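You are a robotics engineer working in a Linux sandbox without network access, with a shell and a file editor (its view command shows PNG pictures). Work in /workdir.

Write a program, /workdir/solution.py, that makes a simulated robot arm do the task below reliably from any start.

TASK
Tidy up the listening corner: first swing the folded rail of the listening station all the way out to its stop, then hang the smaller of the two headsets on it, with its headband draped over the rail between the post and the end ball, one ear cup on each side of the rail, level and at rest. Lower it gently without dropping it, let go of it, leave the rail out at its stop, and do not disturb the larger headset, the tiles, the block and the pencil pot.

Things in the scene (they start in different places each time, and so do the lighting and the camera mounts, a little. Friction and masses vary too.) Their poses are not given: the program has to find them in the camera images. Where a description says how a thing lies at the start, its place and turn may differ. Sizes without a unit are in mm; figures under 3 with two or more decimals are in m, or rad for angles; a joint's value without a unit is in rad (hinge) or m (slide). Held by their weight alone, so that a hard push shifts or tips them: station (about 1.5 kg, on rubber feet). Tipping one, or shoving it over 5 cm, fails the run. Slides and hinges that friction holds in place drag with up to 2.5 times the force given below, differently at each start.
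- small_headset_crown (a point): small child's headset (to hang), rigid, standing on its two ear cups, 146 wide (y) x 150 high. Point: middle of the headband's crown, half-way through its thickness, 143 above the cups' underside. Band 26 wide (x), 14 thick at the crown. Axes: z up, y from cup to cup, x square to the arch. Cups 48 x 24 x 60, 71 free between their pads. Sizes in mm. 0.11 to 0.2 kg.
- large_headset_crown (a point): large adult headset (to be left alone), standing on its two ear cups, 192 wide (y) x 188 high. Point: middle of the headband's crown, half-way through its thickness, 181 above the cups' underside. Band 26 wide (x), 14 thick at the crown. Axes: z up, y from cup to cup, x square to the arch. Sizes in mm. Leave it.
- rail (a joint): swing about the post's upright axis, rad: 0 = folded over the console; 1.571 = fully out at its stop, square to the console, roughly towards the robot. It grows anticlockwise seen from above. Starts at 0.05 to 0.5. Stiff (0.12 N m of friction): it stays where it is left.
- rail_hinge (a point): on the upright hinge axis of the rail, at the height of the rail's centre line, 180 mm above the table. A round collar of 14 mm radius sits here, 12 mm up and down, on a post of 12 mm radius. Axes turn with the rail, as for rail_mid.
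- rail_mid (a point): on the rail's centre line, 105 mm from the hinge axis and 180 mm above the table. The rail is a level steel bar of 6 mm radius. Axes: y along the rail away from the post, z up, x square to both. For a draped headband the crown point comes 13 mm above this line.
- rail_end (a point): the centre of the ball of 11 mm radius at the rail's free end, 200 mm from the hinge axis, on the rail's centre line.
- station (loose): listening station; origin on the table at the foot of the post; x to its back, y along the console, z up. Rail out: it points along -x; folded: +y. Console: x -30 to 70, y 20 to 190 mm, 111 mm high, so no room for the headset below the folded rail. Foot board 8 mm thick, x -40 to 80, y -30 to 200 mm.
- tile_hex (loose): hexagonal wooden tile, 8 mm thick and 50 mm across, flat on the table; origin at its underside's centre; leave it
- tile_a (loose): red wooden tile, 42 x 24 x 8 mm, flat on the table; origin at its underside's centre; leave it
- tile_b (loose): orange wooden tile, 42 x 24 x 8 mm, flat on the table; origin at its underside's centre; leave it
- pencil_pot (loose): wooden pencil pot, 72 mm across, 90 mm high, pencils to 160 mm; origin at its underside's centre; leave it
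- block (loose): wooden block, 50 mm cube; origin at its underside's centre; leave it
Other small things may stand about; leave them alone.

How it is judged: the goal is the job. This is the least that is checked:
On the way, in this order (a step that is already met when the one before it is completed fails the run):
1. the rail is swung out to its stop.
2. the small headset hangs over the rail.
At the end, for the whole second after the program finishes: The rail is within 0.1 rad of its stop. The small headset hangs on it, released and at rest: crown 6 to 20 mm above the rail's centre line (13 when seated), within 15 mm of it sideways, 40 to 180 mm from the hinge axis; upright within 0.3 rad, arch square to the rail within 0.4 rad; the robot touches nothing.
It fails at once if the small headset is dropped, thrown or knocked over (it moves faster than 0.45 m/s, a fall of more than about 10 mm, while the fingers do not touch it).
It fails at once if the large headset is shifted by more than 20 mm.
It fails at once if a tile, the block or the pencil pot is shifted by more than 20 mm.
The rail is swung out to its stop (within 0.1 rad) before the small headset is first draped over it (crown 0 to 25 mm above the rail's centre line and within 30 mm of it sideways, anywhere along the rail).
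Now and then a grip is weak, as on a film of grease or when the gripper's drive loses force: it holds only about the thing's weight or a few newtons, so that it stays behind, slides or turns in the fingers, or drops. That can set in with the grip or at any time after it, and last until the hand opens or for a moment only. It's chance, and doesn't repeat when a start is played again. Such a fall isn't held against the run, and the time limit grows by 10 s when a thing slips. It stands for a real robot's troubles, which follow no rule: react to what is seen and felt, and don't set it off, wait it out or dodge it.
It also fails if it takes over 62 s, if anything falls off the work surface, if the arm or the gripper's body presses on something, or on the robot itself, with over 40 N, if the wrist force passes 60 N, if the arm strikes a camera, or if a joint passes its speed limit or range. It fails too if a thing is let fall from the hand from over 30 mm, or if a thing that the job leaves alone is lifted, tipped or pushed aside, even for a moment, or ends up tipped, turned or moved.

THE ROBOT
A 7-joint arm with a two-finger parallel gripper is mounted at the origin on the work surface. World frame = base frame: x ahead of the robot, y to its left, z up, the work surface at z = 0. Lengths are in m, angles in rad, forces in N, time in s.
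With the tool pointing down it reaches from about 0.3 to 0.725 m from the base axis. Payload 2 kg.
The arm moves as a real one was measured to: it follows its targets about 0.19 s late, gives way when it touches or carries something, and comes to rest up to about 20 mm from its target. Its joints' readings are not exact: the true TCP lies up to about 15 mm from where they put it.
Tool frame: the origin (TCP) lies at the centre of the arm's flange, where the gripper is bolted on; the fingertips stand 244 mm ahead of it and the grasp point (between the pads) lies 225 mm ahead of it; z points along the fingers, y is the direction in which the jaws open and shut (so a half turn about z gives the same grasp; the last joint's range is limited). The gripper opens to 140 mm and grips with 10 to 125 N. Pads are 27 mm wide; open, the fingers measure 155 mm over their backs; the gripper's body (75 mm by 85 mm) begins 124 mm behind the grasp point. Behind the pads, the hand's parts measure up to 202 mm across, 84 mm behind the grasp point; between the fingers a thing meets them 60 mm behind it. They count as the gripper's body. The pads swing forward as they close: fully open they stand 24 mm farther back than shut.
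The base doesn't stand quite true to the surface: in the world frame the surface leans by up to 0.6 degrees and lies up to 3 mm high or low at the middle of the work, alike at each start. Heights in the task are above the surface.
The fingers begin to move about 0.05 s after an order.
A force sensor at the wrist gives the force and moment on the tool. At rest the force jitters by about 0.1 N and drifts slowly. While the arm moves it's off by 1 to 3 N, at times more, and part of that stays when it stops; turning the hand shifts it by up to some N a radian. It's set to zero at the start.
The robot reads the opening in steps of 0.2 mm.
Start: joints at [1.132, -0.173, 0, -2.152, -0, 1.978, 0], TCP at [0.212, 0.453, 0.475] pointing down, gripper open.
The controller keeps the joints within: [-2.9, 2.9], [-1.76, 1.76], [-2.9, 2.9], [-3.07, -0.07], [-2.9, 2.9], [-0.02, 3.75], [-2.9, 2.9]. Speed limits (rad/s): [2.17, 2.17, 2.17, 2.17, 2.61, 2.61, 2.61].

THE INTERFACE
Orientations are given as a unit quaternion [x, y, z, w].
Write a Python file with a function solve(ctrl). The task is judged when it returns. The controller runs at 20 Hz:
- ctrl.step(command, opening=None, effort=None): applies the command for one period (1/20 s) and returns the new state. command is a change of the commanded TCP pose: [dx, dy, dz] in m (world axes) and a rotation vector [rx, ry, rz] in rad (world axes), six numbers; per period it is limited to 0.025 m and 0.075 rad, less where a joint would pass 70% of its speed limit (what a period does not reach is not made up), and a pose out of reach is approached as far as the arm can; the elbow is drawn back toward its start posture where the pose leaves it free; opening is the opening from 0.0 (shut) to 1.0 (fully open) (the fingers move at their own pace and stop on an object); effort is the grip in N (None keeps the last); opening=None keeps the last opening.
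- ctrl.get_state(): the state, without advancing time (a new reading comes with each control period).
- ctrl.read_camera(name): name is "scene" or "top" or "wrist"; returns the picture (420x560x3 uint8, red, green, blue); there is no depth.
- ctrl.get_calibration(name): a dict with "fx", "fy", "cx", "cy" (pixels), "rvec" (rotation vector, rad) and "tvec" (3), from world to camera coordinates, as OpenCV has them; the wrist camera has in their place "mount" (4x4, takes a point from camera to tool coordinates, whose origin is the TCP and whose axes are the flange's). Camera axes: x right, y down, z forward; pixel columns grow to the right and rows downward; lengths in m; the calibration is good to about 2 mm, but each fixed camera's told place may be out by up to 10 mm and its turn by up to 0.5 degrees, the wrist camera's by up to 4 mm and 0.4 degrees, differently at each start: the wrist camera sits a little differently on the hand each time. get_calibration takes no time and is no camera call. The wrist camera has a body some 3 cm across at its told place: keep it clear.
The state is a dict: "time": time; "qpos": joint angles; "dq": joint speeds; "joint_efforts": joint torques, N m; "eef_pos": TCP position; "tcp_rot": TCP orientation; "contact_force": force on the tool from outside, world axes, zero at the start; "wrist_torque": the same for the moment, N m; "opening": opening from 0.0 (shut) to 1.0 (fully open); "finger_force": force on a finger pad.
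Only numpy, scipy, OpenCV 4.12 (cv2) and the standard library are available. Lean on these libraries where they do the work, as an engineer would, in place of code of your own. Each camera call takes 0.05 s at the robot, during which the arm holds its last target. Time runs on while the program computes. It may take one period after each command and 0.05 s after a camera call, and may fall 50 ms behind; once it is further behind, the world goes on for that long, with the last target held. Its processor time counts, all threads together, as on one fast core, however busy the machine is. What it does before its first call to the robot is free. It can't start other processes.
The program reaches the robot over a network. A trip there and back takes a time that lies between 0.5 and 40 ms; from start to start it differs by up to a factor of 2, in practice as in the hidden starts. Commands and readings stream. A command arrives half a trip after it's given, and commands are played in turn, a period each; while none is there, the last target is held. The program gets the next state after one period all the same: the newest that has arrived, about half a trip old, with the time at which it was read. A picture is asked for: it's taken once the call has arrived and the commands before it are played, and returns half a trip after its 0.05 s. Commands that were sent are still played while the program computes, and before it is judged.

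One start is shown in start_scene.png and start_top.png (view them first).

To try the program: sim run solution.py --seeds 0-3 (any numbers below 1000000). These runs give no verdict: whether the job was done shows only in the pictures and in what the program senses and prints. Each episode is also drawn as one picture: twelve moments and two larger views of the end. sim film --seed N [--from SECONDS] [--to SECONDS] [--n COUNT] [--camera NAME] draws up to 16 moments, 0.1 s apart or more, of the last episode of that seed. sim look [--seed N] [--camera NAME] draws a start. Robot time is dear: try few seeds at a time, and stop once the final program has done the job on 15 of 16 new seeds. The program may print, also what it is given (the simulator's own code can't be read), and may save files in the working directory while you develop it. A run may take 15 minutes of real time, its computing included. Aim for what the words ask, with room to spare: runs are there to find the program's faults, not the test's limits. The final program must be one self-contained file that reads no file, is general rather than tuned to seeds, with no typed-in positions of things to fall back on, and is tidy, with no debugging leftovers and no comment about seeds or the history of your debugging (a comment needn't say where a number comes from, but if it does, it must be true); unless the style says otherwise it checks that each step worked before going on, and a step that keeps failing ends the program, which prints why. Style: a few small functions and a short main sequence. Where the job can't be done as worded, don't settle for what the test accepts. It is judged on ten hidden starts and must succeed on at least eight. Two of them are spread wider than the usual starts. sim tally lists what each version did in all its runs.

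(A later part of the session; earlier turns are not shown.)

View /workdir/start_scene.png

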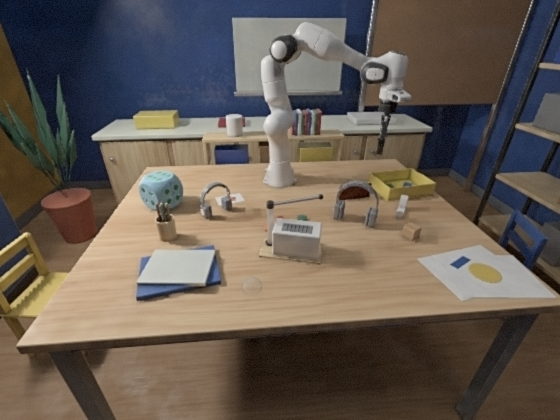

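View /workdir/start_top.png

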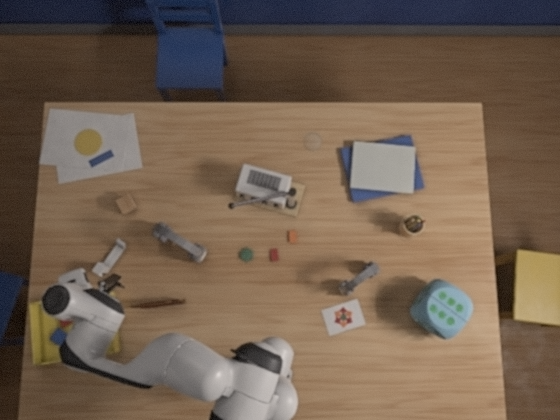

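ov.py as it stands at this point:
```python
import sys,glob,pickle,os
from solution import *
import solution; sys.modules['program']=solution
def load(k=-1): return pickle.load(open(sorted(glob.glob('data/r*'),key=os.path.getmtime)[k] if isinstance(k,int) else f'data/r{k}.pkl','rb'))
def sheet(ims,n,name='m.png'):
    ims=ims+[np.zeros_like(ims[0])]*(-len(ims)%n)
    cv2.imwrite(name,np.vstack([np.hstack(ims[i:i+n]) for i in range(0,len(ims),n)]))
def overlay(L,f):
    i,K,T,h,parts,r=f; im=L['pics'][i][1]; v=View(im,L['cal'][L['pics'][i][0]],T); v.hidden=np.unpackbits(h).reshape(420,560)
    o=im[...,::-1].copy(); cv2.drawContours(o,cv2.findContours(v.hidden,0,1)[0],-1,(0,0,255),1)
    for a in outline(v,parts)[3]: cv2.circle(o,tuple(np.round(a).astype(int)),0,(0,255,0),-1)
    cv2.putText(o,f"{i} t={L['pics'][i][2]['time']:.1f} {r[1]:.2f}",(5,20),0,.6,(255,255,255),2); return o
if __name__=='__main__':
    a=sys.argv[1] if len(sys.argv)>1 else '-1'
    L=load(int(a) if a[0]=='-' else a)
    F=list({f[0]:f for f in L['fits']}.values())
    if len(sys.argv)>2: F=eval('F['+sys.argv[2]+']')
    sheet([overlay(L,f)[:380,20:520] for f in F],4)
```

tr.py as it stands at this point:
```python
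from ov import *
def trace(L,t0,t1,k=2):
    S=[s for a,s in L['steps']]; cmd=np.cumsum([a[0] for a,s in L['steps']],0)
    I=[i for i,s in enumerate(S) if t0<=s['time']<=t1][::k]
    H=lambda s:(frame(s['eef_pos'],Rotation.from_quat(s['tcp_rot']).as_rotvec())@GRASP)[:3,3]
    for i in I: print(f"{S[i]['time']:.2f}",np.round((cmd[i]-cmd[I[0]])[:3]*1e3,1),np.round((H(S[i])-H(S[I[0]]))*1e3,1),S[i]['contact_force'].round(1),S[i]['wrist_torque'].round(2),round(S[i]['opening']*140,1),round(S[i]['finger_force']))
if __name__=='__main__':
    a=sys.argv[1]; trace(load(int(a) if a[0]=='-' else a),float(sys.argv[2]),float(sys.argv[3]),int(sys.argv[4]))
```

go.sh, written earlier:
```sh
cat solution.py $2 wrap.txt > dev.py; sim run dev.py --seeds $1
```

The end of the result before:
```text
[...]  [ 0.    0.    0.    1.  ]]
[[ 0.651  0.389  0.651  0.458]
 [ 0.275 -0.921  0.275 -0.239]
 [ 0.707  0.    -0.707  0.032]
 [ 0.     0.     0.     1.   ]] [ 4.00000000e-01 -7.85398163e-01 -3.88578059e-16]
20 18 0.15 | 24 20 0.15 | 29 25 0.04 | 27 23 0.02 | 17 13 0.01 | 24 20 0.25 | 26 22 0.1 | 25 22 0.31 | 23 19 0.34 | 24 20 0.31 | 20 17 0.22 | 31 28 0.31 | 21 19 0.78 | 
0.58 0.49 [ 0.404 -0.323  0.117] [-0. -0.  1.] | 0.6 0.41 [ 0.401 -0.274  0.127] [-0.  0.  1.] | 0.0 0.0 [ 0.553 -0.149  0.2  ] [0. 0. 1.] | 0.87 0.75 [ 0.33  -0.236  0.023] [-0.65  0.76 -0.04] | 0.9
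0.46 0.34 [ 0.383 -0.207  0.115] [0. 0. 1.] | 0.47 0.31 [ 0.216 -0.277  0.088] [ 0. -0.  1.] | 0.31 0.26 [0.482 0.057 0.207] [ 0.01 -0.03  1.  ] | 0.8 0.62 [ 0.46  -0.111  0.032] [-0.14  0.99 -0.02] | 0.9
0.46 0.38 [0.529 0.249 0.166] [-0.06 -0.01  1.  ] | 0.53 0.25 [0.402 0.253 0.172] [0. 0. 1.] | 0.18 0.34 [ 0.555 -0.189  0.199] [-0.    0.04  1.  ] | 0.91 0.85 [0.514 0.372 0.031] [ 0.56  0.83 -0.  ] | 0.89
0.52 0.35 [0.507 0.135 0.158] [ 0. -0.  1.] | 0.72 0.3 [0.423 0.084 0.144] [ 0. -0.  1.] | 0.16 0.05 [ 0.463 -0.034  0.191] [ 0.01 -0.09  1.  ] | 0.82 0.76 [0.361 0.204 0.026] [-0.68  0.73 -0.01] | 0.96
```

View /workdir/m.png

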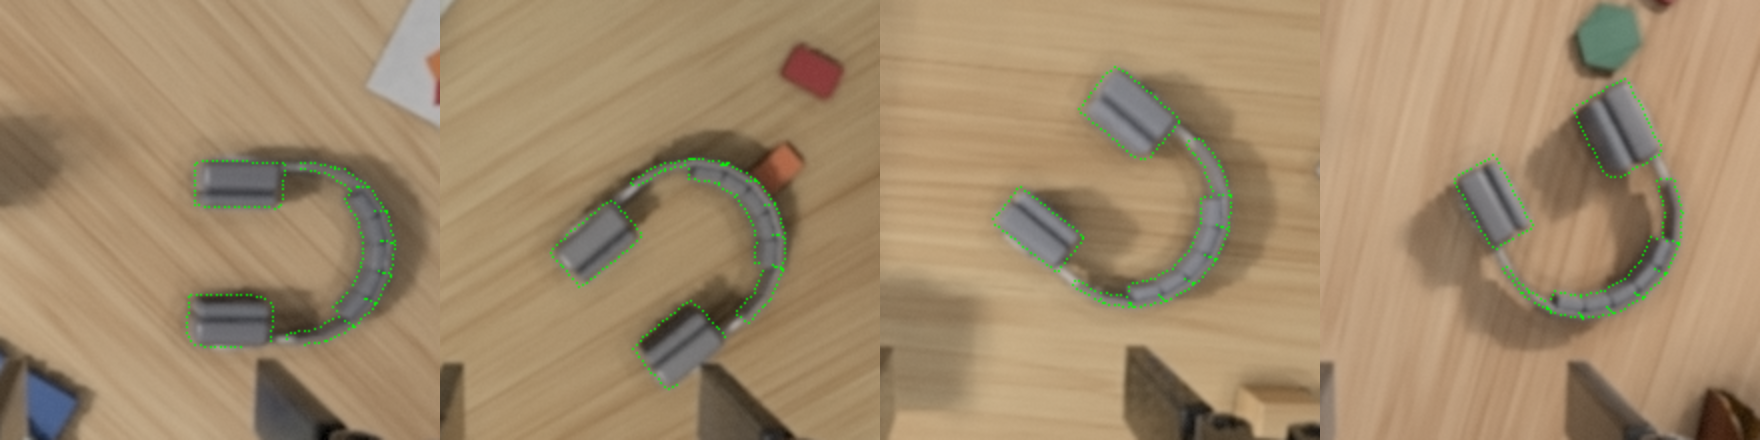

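```bash
cd /workdir; sed -i "s/self.holding/self.held is not None/g; s/\['cx'\]\*1000/['tvec'][1]*1e6/; s/AT = .*/AT = [25, 50, 60, 70, 80, 30]/; s/_inj\['left'\] = 4/_inj['left'] = 6/" inj_drop.txt; sh go.sh 27 | cut -c1-130;  sh go.sh 28-31 inj_drop.txt > o.txt; grep -v -e 'in hand' -e drawn -e printed -e left o.txt | cut -c1-150
```

```text
seed 27: ran (36.48 s, 1.38 s of it while the program computed)
  peaks (forces smoothed over 0.04 s; joint_speed as a share of its limit): {'wrist_N': 3.63, 'joint_speed': 0.39}
  printed:
      0.0 [ 0.612 -0.032] [ 0.461 -0.418] [0.457 0.266]
      4.5 station [ 0.6117 -0.0308  0.0062 -0.1867  0.4818]
      9.3 left 0.087
     14.1 rail True [ 0.6105 -0.0362  0.0071 -0.1775  1.5739]
     16.9 headset 0.95 [ 0.4452 -0.4178  0.1512] [0. 0. 1.] 0.74
     19.1 headset [ 0.4469 -0.4159  0.1505] -0.367 0.71
     21.6 in hand [-0.0271 -0.0028 -0.0098] [ 0.002  0.001 -0.002 -0.004 -0.001 -0.002] 0.77 0.0246 39
     22.4 in hand [-0.0272 -0.0026 -0.0113] [ 0.    -0.     0.002  0.006 -0.005 -0.003] 0.82 0.0246 39
     23.8 in hand [-0.0272 -0.0025 -0.0104] [ 0.    -0.    -0.001 -0.003  0.005  0.004] 0.85 0.0246 39
     26.8 in hand [-0.0277 -0.0025 -0.0109] [-0.    -0.     0.001  0.01  -0.001  0.003] 0.83 0.0246 39
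     29.4 in hand [-0.0275 -0.0028 -0.0087] [-0.     0.    -0.002 -0.006  0.002  0.002] 0.92 0.0246 39
     29.4 station [ 0.6121 -0.0326  0.0056 -0.1783  1.5835]
     32.1 set down True
     34.5 hangs [0.0004 0.1026 0.0142] [-0.002 -0.004 -0.005 -0.009 -0.008 -0.009] 0.91 [ 0.611 -0.035  0.005 -0.2    1.604]
     34.5 done: the small headset hangs on the rail
    data/r2270803.pkl
seed 27 drawn, picture: /workdir/pics/film_38_27.png
1 run
seed 28: ran (46.8 s, 2.57 s of it while the program computed)
  peaks (forces smoothed over 0.04 s; joint_speed as a share of its limit): {'wrist_N': 3.32, 'joint_speed': 0.36}
      0.0 [0.533 0.061] [0.438 0.226] [ 0.429 -0.246]
      4.4 station [ 0.5391  0.0358  0.0063 -0.3195  0.0841]
     14.7 rail True [ 0.5438  0.0291  0.007  -0.3096  1.5743]
     17.0 headset 0.93 [0.4506 0.2037 0.1515] [-0.02  0.    1.  ] 0.85
     19.2 headset [0.4505 0.2066 0.1512] -0.403 0.85
     24.5 INJECT 50 [0.465 0.176 0.364]
     25.0 MISHAP the headset is gone from the fingers
     26.9 headset 0.6 [0.4278 0.0859 0.2069] [-0.02 -0.02  1.  ] 0.55
     26.9 headset 0.63 [0.4446 0.1539 0.1634] [0. 0. 1.] 0.34
     26.9 headset 0.7 [0.4345 0.0966 0.2293] [0.03 0.11 0.99] 0.64
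     26.9 headset 0.47 [0.5479 0.0774 0.029 ] [ 1.   -0.06 -0.  ] 0.21
     29.4 headset [0.4382 0.0966 0.2555] -0.328 0.41
     29.4 MISHAP the headset is not where it was seen
     30.7 headset 0.68 [0.441  0.1299 0.1809] [-0.  0.  1.] 0.45
     30.7 headset 0.68 [0.441  0.1299 0.1809] [-0.  0.  1.] 0.45
     30.7 headset 0.76 [0.4192 0.0718 0.1797] [-0.02  0.09  1.  ] 0.56
     30.7 headset 0.48 [0.5203 0.0107 0.0239] [ 0.95 -0.31  0.01] 0.25
     33.3 headset [0.4207 0.0705 0.1822] -0.296 0.51
     36.8 MISHAP the headset slipped in the fingers
     41.5 set down False
     41.5 MISHAP nothing bears the headset
     45.5 set down False
     45.5 MISHAP nothing bears the headset
     45.5 stopped: the headset could not be hung
    data/r2271835.pkl
seed 29: ran (49.23 s, 1.6 s of it while the program computed)
  peaks (forces smoothed over 0.04 s; joint_speed as a share of its limit): {'wrist_N': 4.05, 'joint_speed': 0.49}
      0.0 [ 0.667 -0.02 ] [0.415 0.207] [ 0.419 -0.289]
      4.8 station [ 0.6897 -0.0385  0.0098 -0.2114  0.1245]
     15.5 rail True [ 0.6867 -0.0408  0.0107 -0.2037  1.5764]
     18.2 headset 0.94 [0.4308 0.2052 0.1522] [-0.02 -0.    1.  ] 0.92
     20.4 headset [0.4292 0.2071 0.1516] -0.895 0.97
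     23.5 MISHAP the headset slipped in the fingers
     25.5 INJECT 50 [0.46  0.228 0.159]
     26.1 set down True
     29.3 headset 0.94 [0.4326 0.2037 0.1474] [-0.03 -0.    1.  ] 0.91
     31.6 headset [0.4322 0.2062 0.1536] -0.898 0.88
     41.4 station [ 0.6899 -0.036   0.0104 -0.2031  1.5877]
     44.8 set down True
     47.0 hangs [-0.0007  0.1037  0.0154] [-0.009 -0.001 -0.002 -0.001 -0.002 -0.002] 0.82 [ 0.689 -0.039  0.01  -0.21   1.59 ]
     47.0 done: the small headset hangs on the rail
    data/r2271839.pkl
seed 30: stopped at 62.00 s: out of time (62.0 s, 1.81 s of it while the program computed)
  peaks (forces smoothed over 0.04 s; joint_speed as a share of its limit): {'wrist_N': 3.59, 'joint_speed': 0.71}
      0.0 [ 0.625 -0.011] [0.34  0.337] [ 0.396 -0.31 ]
      4.4 station [ 0.6404 -0.0178  0.0044 -0.0671  0.4143]
     13.7 rail True [ 0.6429 -0.0166  0.0066 -0.0637  1.5802]
     16.5 headset 0.91 [0.3665 0.3453 0.1517] [-0.02  0.    1.  ] 0.82
     18.6 headset [0.3643 0.3473 0.1515] -0.488 0.83
     23.8 INJECT 50 [0.414 0.324 0.362]
     24.2 MISHAP the headset is gone from the fingers
     25.7 headset 0.51 [0.4225 0.1303 0.1539] [ 0. -0.  1.] 0.38
     25.7 headset 0.72 [0.3938 0.0994 0.1352] [ 0. -0.  1.] 0.37
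     25.7 headset 0.29 [0.4725 0.0196 0.1945] [ 0.16 -0.1   0.98] 0.32
     25.7 headset 0.75 [0.2968 0.2318 0.0215] [-0.68  0.74 -0.  ] 0.74
     25.7 room 0.143 [ 1.83 -0.79 -0.  ]
     30.3 lying [0.297 0.232 0.021] [0.295 0.238 0.025] 0.62 [ 2.31  0.79 -0.01]
     40.3 set down True
     45.9 headset 0.95 [0.35   0.3303 0.1495] [-0.03 -0.    1.  ] 0.8
     48.0 headset [0.3494 0.3339 0.1482] -1.332 0.87
     58.4 station [ 0.6427 -0.0124  0.0059 -0.0584  1.5843]
     61.0 set down True
seed 31: ran (32.71 s, 1.57 s of it while the program computed)
  peaks (forces smoothed over 0.04 s; joint_speed as a share of its limit): {'wrist_N': 3.19, 'joint_speed': 0.36}
      0.0 [ 0.628 -0.188] [ 0.436 -0.334] [0.406 0.222]
      4.8 station [ 0.6236 -0.2004  0.0052 -0.1283  0.3693]
     15.1 rail True [ 0.6212 -0.2095  0.0066 -0.1218  1.5783]
     17.4 headset 0.93 [ 0.417  -0.3521  0.148 ] [-0.01  0.    1.  ] 0.84
     19.6 headset [ 0.4194 -0.3499  0.1495] -0.389 0.77
     25.4 INJECT 60 [ 0.52  -0.167  0.365]
     25.9 MISHAP the headset is gone from the fingers
     27.8 headset 0.76 [ 0.5113 -0.187   0.2004] [-0.01  0.04  1.  ] 0.83
     27.8 headset 0.76 [ 0.5113 -0.187   0.2004] [-0.01  0.04  1.  ] 0.83
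     27.8 headset 0.83 [ 0.5113 -0.1869  0.2004] [-0.01  0.04  1.  ] 0.83
     28.4 hangs [0.0096 0.1123 0.0153] [-0.102 -0.09  -0.097 -0.106 -0.106 -0.105] 0.85 [ 0.622 -0.209  0.006 -0.133  1.589]
     28.4 done: the small headset hangs on the rail
    data/r2271466.pkl
4 run
```

```bash
cd /workdir; grep -A14 'seed 29:' o.txt | grep 'in hand'; ls pics | tail -4; sim film --seed 30 --from 25 --to 46 --n 16; python3 ov.py 2271835 '8:16'
```

View /workdir/m.png

```text
     22.9 in hand [-0.0351 -0.0004 -0.0105] [ 0.    -0.    -0.     0.006 -0.007  0.001] 0.91 0.0255 11
     23.5 in hand [-0.0346 -0.0001 -0.0009] [ 0.001  0.    -0.01   0.023 -0.036 -0.   ] 0.95 0.0255 9
look_3.png
look_4.png
look_5.png
look_6.png
picture: /workdir/pics/part_0_30.png
```

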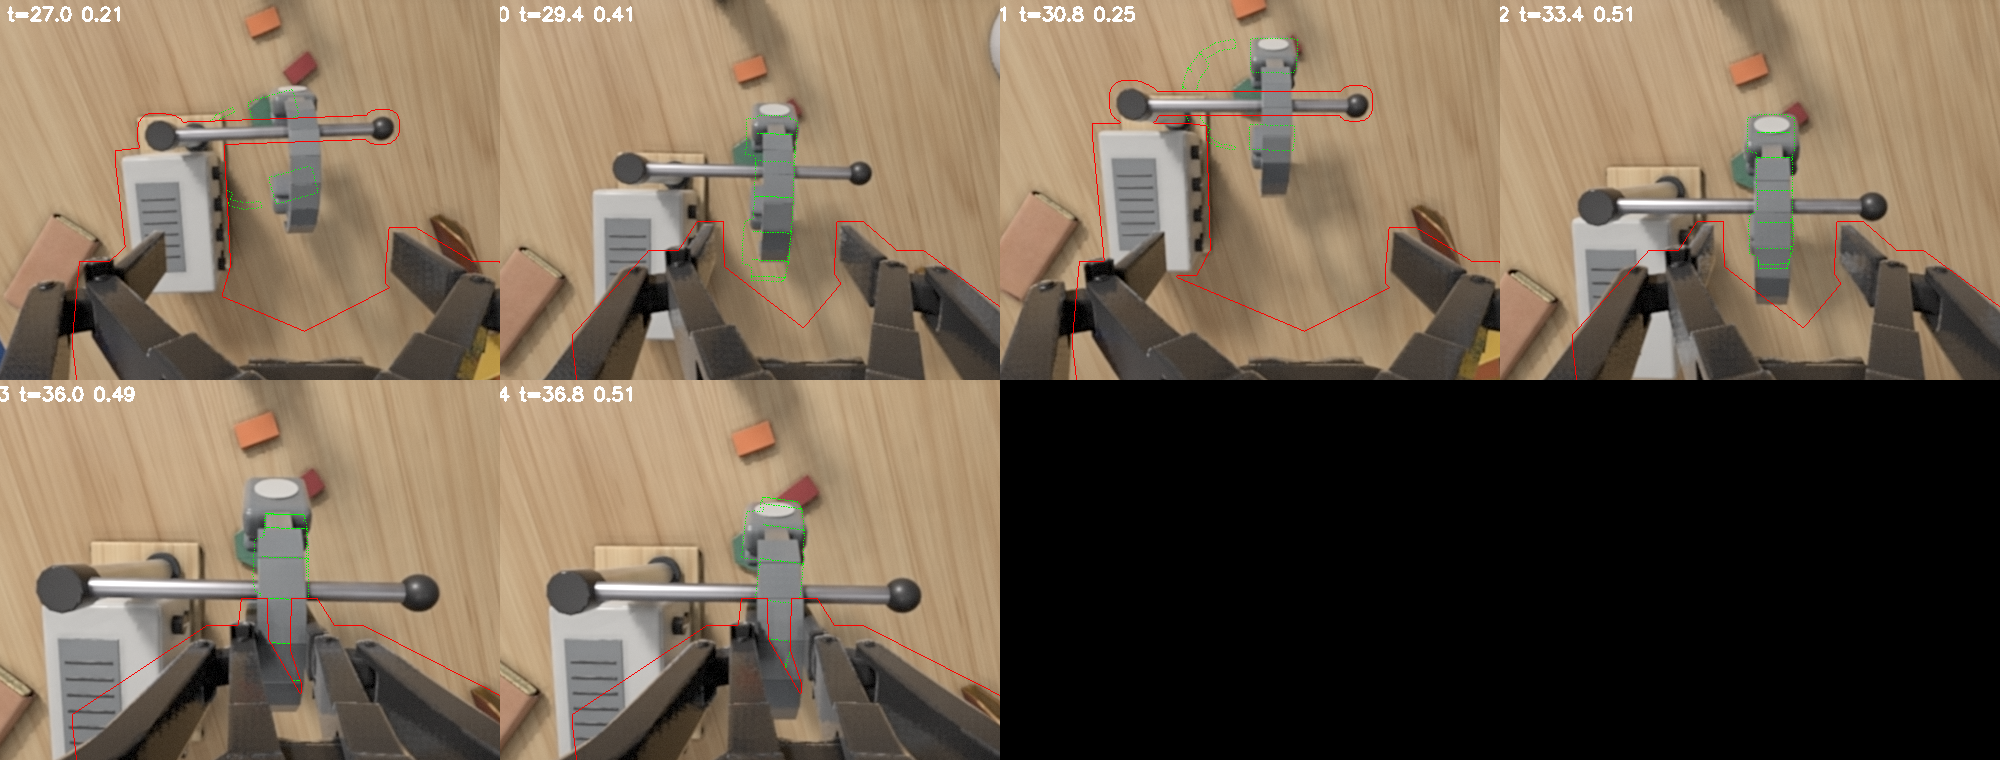

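View /workdir/pics/part_0_30.png

```bash
cd /workdir; python3 tr.py 2271839 22.2 26.8 2
```

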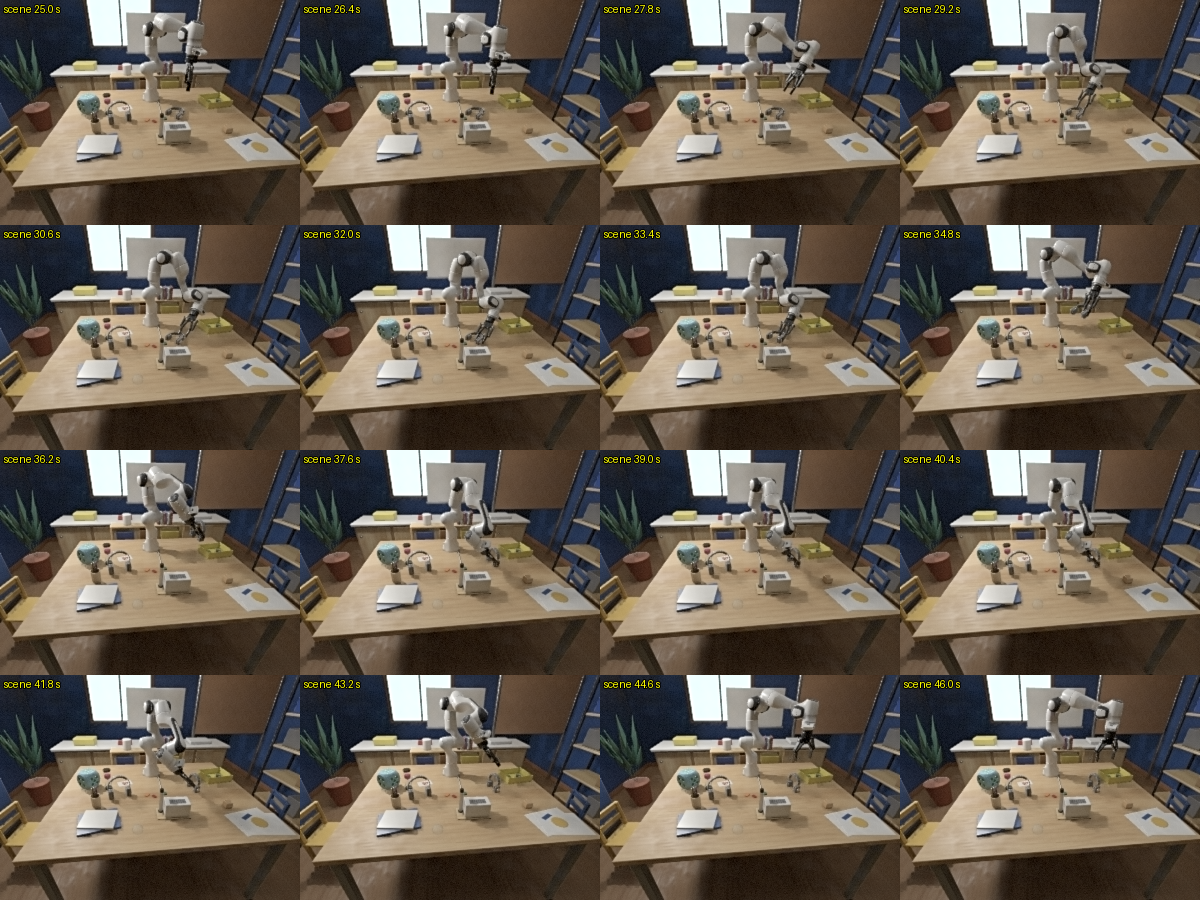

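```text
22.24 [0. 0. 0.] [0. 0. 0.] [ 0.7 -0.7  0.1] [-0.04  0.11 -0.01] 62.9 0
22.34 [-0.2 -0.1  0.1] [0.5 0.3 1.5] [ 0.7 -0.8  0.5] [-0.04  0.12 -0.01] 62.9 0
22.44 [-0.2 -0.1  0.1] [0.8 0.4 2.4] [ 0.6 -0.8  0.2] [-0.03  0.12 -0.02] 51.1 0
22.54 [-0.2 -0.1  0.1] [0.9 0.5 2.7] [ 0.5 -1.5  0.7] [-0.21  0.01  0.01] 26.0 2
22.64 [-0.2 -0.1  0.1] [0.9 0.5 2.9] [ 0.6 -0.6 -0.4] [ 0.02  0.   -0.01] 24.4 39
22.74 [-0.2 -0.1  0.1] [0.8 0.5 2.9] [-0.4 -0.7 -0.7] [ 0.05  0.27 -0.01] 24.4 39
22.84 [-0.2 -0.1  0.1] [0.6 0.3 2.6] [ 0.4 -0.6 -0.6] [ 0.    0.11 -0.02] 25.5 14
23.03 [-0.4 -0.3  0.9] [0.6 0.3 2.6] [ 0.5 -0.8 -0.7] [ 0.01  0.09 -0.01] 25.5 11
23.13 [-0.7 -0.5  7.2] [0.6 0.3 2.6] [ 0.6 -0.8 -0.7] [ 0.01  0.09 -0.02] 25.5 11
23.23 [-1.  -0.8 15. ] [0.5 0.3 2.7] [ 0.7 -0.6 -1.1] [ 0.04  0.06 -0.02] 25.5 11
23.33 [-1.3 -1.  19.9] [-0.9 -0.5  4.2] [ 0.4 -0.5 -1.5] [-0.    0.08 -0.02] 25.5 11
23.43 [-1.3 -1.  19.9] [-3.6 -2.   8.3] [ 0.1 -1.2 -0.9] [-0.08  0.1  -0.01] 25.5 10
23.53 [-1.3 -1.  19.9] [-5.1 -3.  13.9] [ 0.8 -1.2 -0.7] [-0.07  0.07 -0.01] 25.5 9
23.73 [ 2.2  0.6 20.2] [-5.5 -3.3 19.7] [ 0.5 -0.9 -0.9] [-0.06  0.06  0.  ] 25.3 10
23.82 [ 8.4  3.6 19.7] [-6.  -3.5 19.7] [ 0.7 -0.9 -1.1] [-0.01  0.01 -0.01] 25.3 11
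23.93 [14.2  6.4 19.2] [-7.7 -4.5 20.3] [ 0.2 -0.5 -0.5] [-0.04  0.07 -0.01] 25.3 11
24.02 [17.6  8.  18.8] [-8.8 -5.4 22.2] [ 0.1 -1.4 -1. ] [-0.06  0.1  -0.  ] 25.3 11
24.12 [21.   9.7 17.8] [-7.7 -5.2 23.7] [ 0.2 -1.4 -1. ] [-0.01  0.06 -0.01] 25.3 11
24.23 [23.8 11.1 16.5] [-5.2 -4.  23.8] [ 0.6 -0.6 -0.9] [ 0.05  0.03 -0.02] 25.3 11
24.32 [25.6 12.  15.3] [-2.7 -2.8 22.7] [-0.1 -0.5  0.7] [-0.06  0.28 -0.03] 25.3 11
24.43 [26.4 12.4 14.3] [-0.5 -1.8 22.1] [-0.4 -1.3  1.1] [-0.04  0.25 -0.03] 25.3 11
24.52 [26.3 12.4 13.5] [ 1.5 -0.9 21.3] [-0.2 -1.   1.1] [-0.03  0.25 -0.03] 25.3 11
24.62 [25.7 12.1 13. ] [ 2.8 -0.3 20.3] [ 0.1 -0.8  0.9] [ 0.04  0.23 -0.02] 25.3 11
24.73 [24.7 11.6 12.6] [ 3.2  0.1 19.6] [-0.3 -0.8  0.9] [ 0.1   0.17 -0.02] 25.3 11
24.82 [23.6 11.  12.5] [ 3.2  0.3 19.4] [-0.1 -1.   0.6] [ 0.13  0.09 -0.02] 25.3 11
24.93 [22.6 10.3 12.4] [ 3.2  0.3 19.4] [ 0.  -0.7  0.5] [ 0.17  0.11 -0.01] 25.3 11
25.02 [21.5  9.6 12.3] [ 3.2  0.2 19.4] [ 0.  -0.5  0.6] [ 0.2   0.09 -0.02] 25.3 11
25.12 [20.4  8.9 12.1] [ 3.2  0.1 19.4] [ 0.1 -0.6  0.4] [ 0.21  0.06 -0.03] 25.3 11
25.23 [19.3  8.2 12. ] [ 3.3  0.  19.4] [ 0.2 -0.6  0.4] [ 0.23  0.05 -0.02] 25.3 11
25.32 [19.3  8.2 10.8] [ 3.4 -0.2 19.4] [ 0.2 -0.3  0.4] [ 0.23  0.05 -0.02] 25.3 11
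25.43 [19.3  8.2  9.6] [ 3.5 -0.3 19.4] [ 0.3 -0.3  0.4] [ 0.23  0.05 -0.02] 25.3 11
25.52 [19.3  8.2  8.4] [ 3.5 -0.4 19.4] [ 0.1 -0.5  0.6] [ 0.26  0.03 -0.02] 25.3 11
25.62 [19.3  8.2  7.2] [ 3.4 -0.4 19.4] [ 0.3 -0.4  0.1] [ 0.14  0.01 -0.02] 26.2 1
25.73 [19.3  8.2  6. ] [ 2.7 -1.1 18.5] [ 0.4 -0.4  0.4] [ 0.16  0.   -0.03] 28.0 0
25.82 [19.3  8.2  4.8] [ 1.7 -2.  17.3] [ 0.3 -0.6  0.8] [ 0.16  0.01 -0.03] 28.0 0
25.93 [19.3  8.2  3.6] [ 0.9 -2.6 16.3] [ 0.2 -0.1  0.5] [ 0.23  0.05 -0.04] 27.1 0
26.02 [19.3  8.2  2.4] [ 1.3 -2.3 16.5] [-0.6 -1.3  3.8] [-0.05  0.31 -0.02] 23.7 41
26.12 [19.3  8.2  1.8] [ 1.3 -2.2 16.5] [-0.5 -1.   4.4] [-0.05  0.4  -0.02] 23.7 41
26.23 [19.3  8.2  1.8] [ 1.3 -2.3 16.5] [-0.5 -0.9  4.3] [-0.02  0.41 -0.04] 23.7 41
26.32 [19.3  8.2  1.8] [ 1.3 -2.3 16.5] [-0.5 -0.8  4.3] [-0.04  0.39 -0.03] 23.7 41
26.43 [19.3  8.2  1.8] [ 1.2 -2.5 15.7] [ 0.6 -0.8  0.9] [ 0.05 -0.02 -0.01] 35.6 0
26.52 [19.3  8.2  1.8] [ 0.6 -3.4 13.4] [ 0.4 -1.1 -0. ] [ 0.03 -0.   -0.02] 60.4 0
26.62 [19.3  8.2  1.8] [ 0.3 -3.9 11.6] [ 0.8 -1.1 -0.3] [ 0.04 -0.01 -0.02] 62.9 0
26.73 [19.   8.2  2.8] [ 0.3 -4.  11. ] [ 0.7 -1.2  0.1] [ 0.05 -0.02 -0.02] 62.9 0
```

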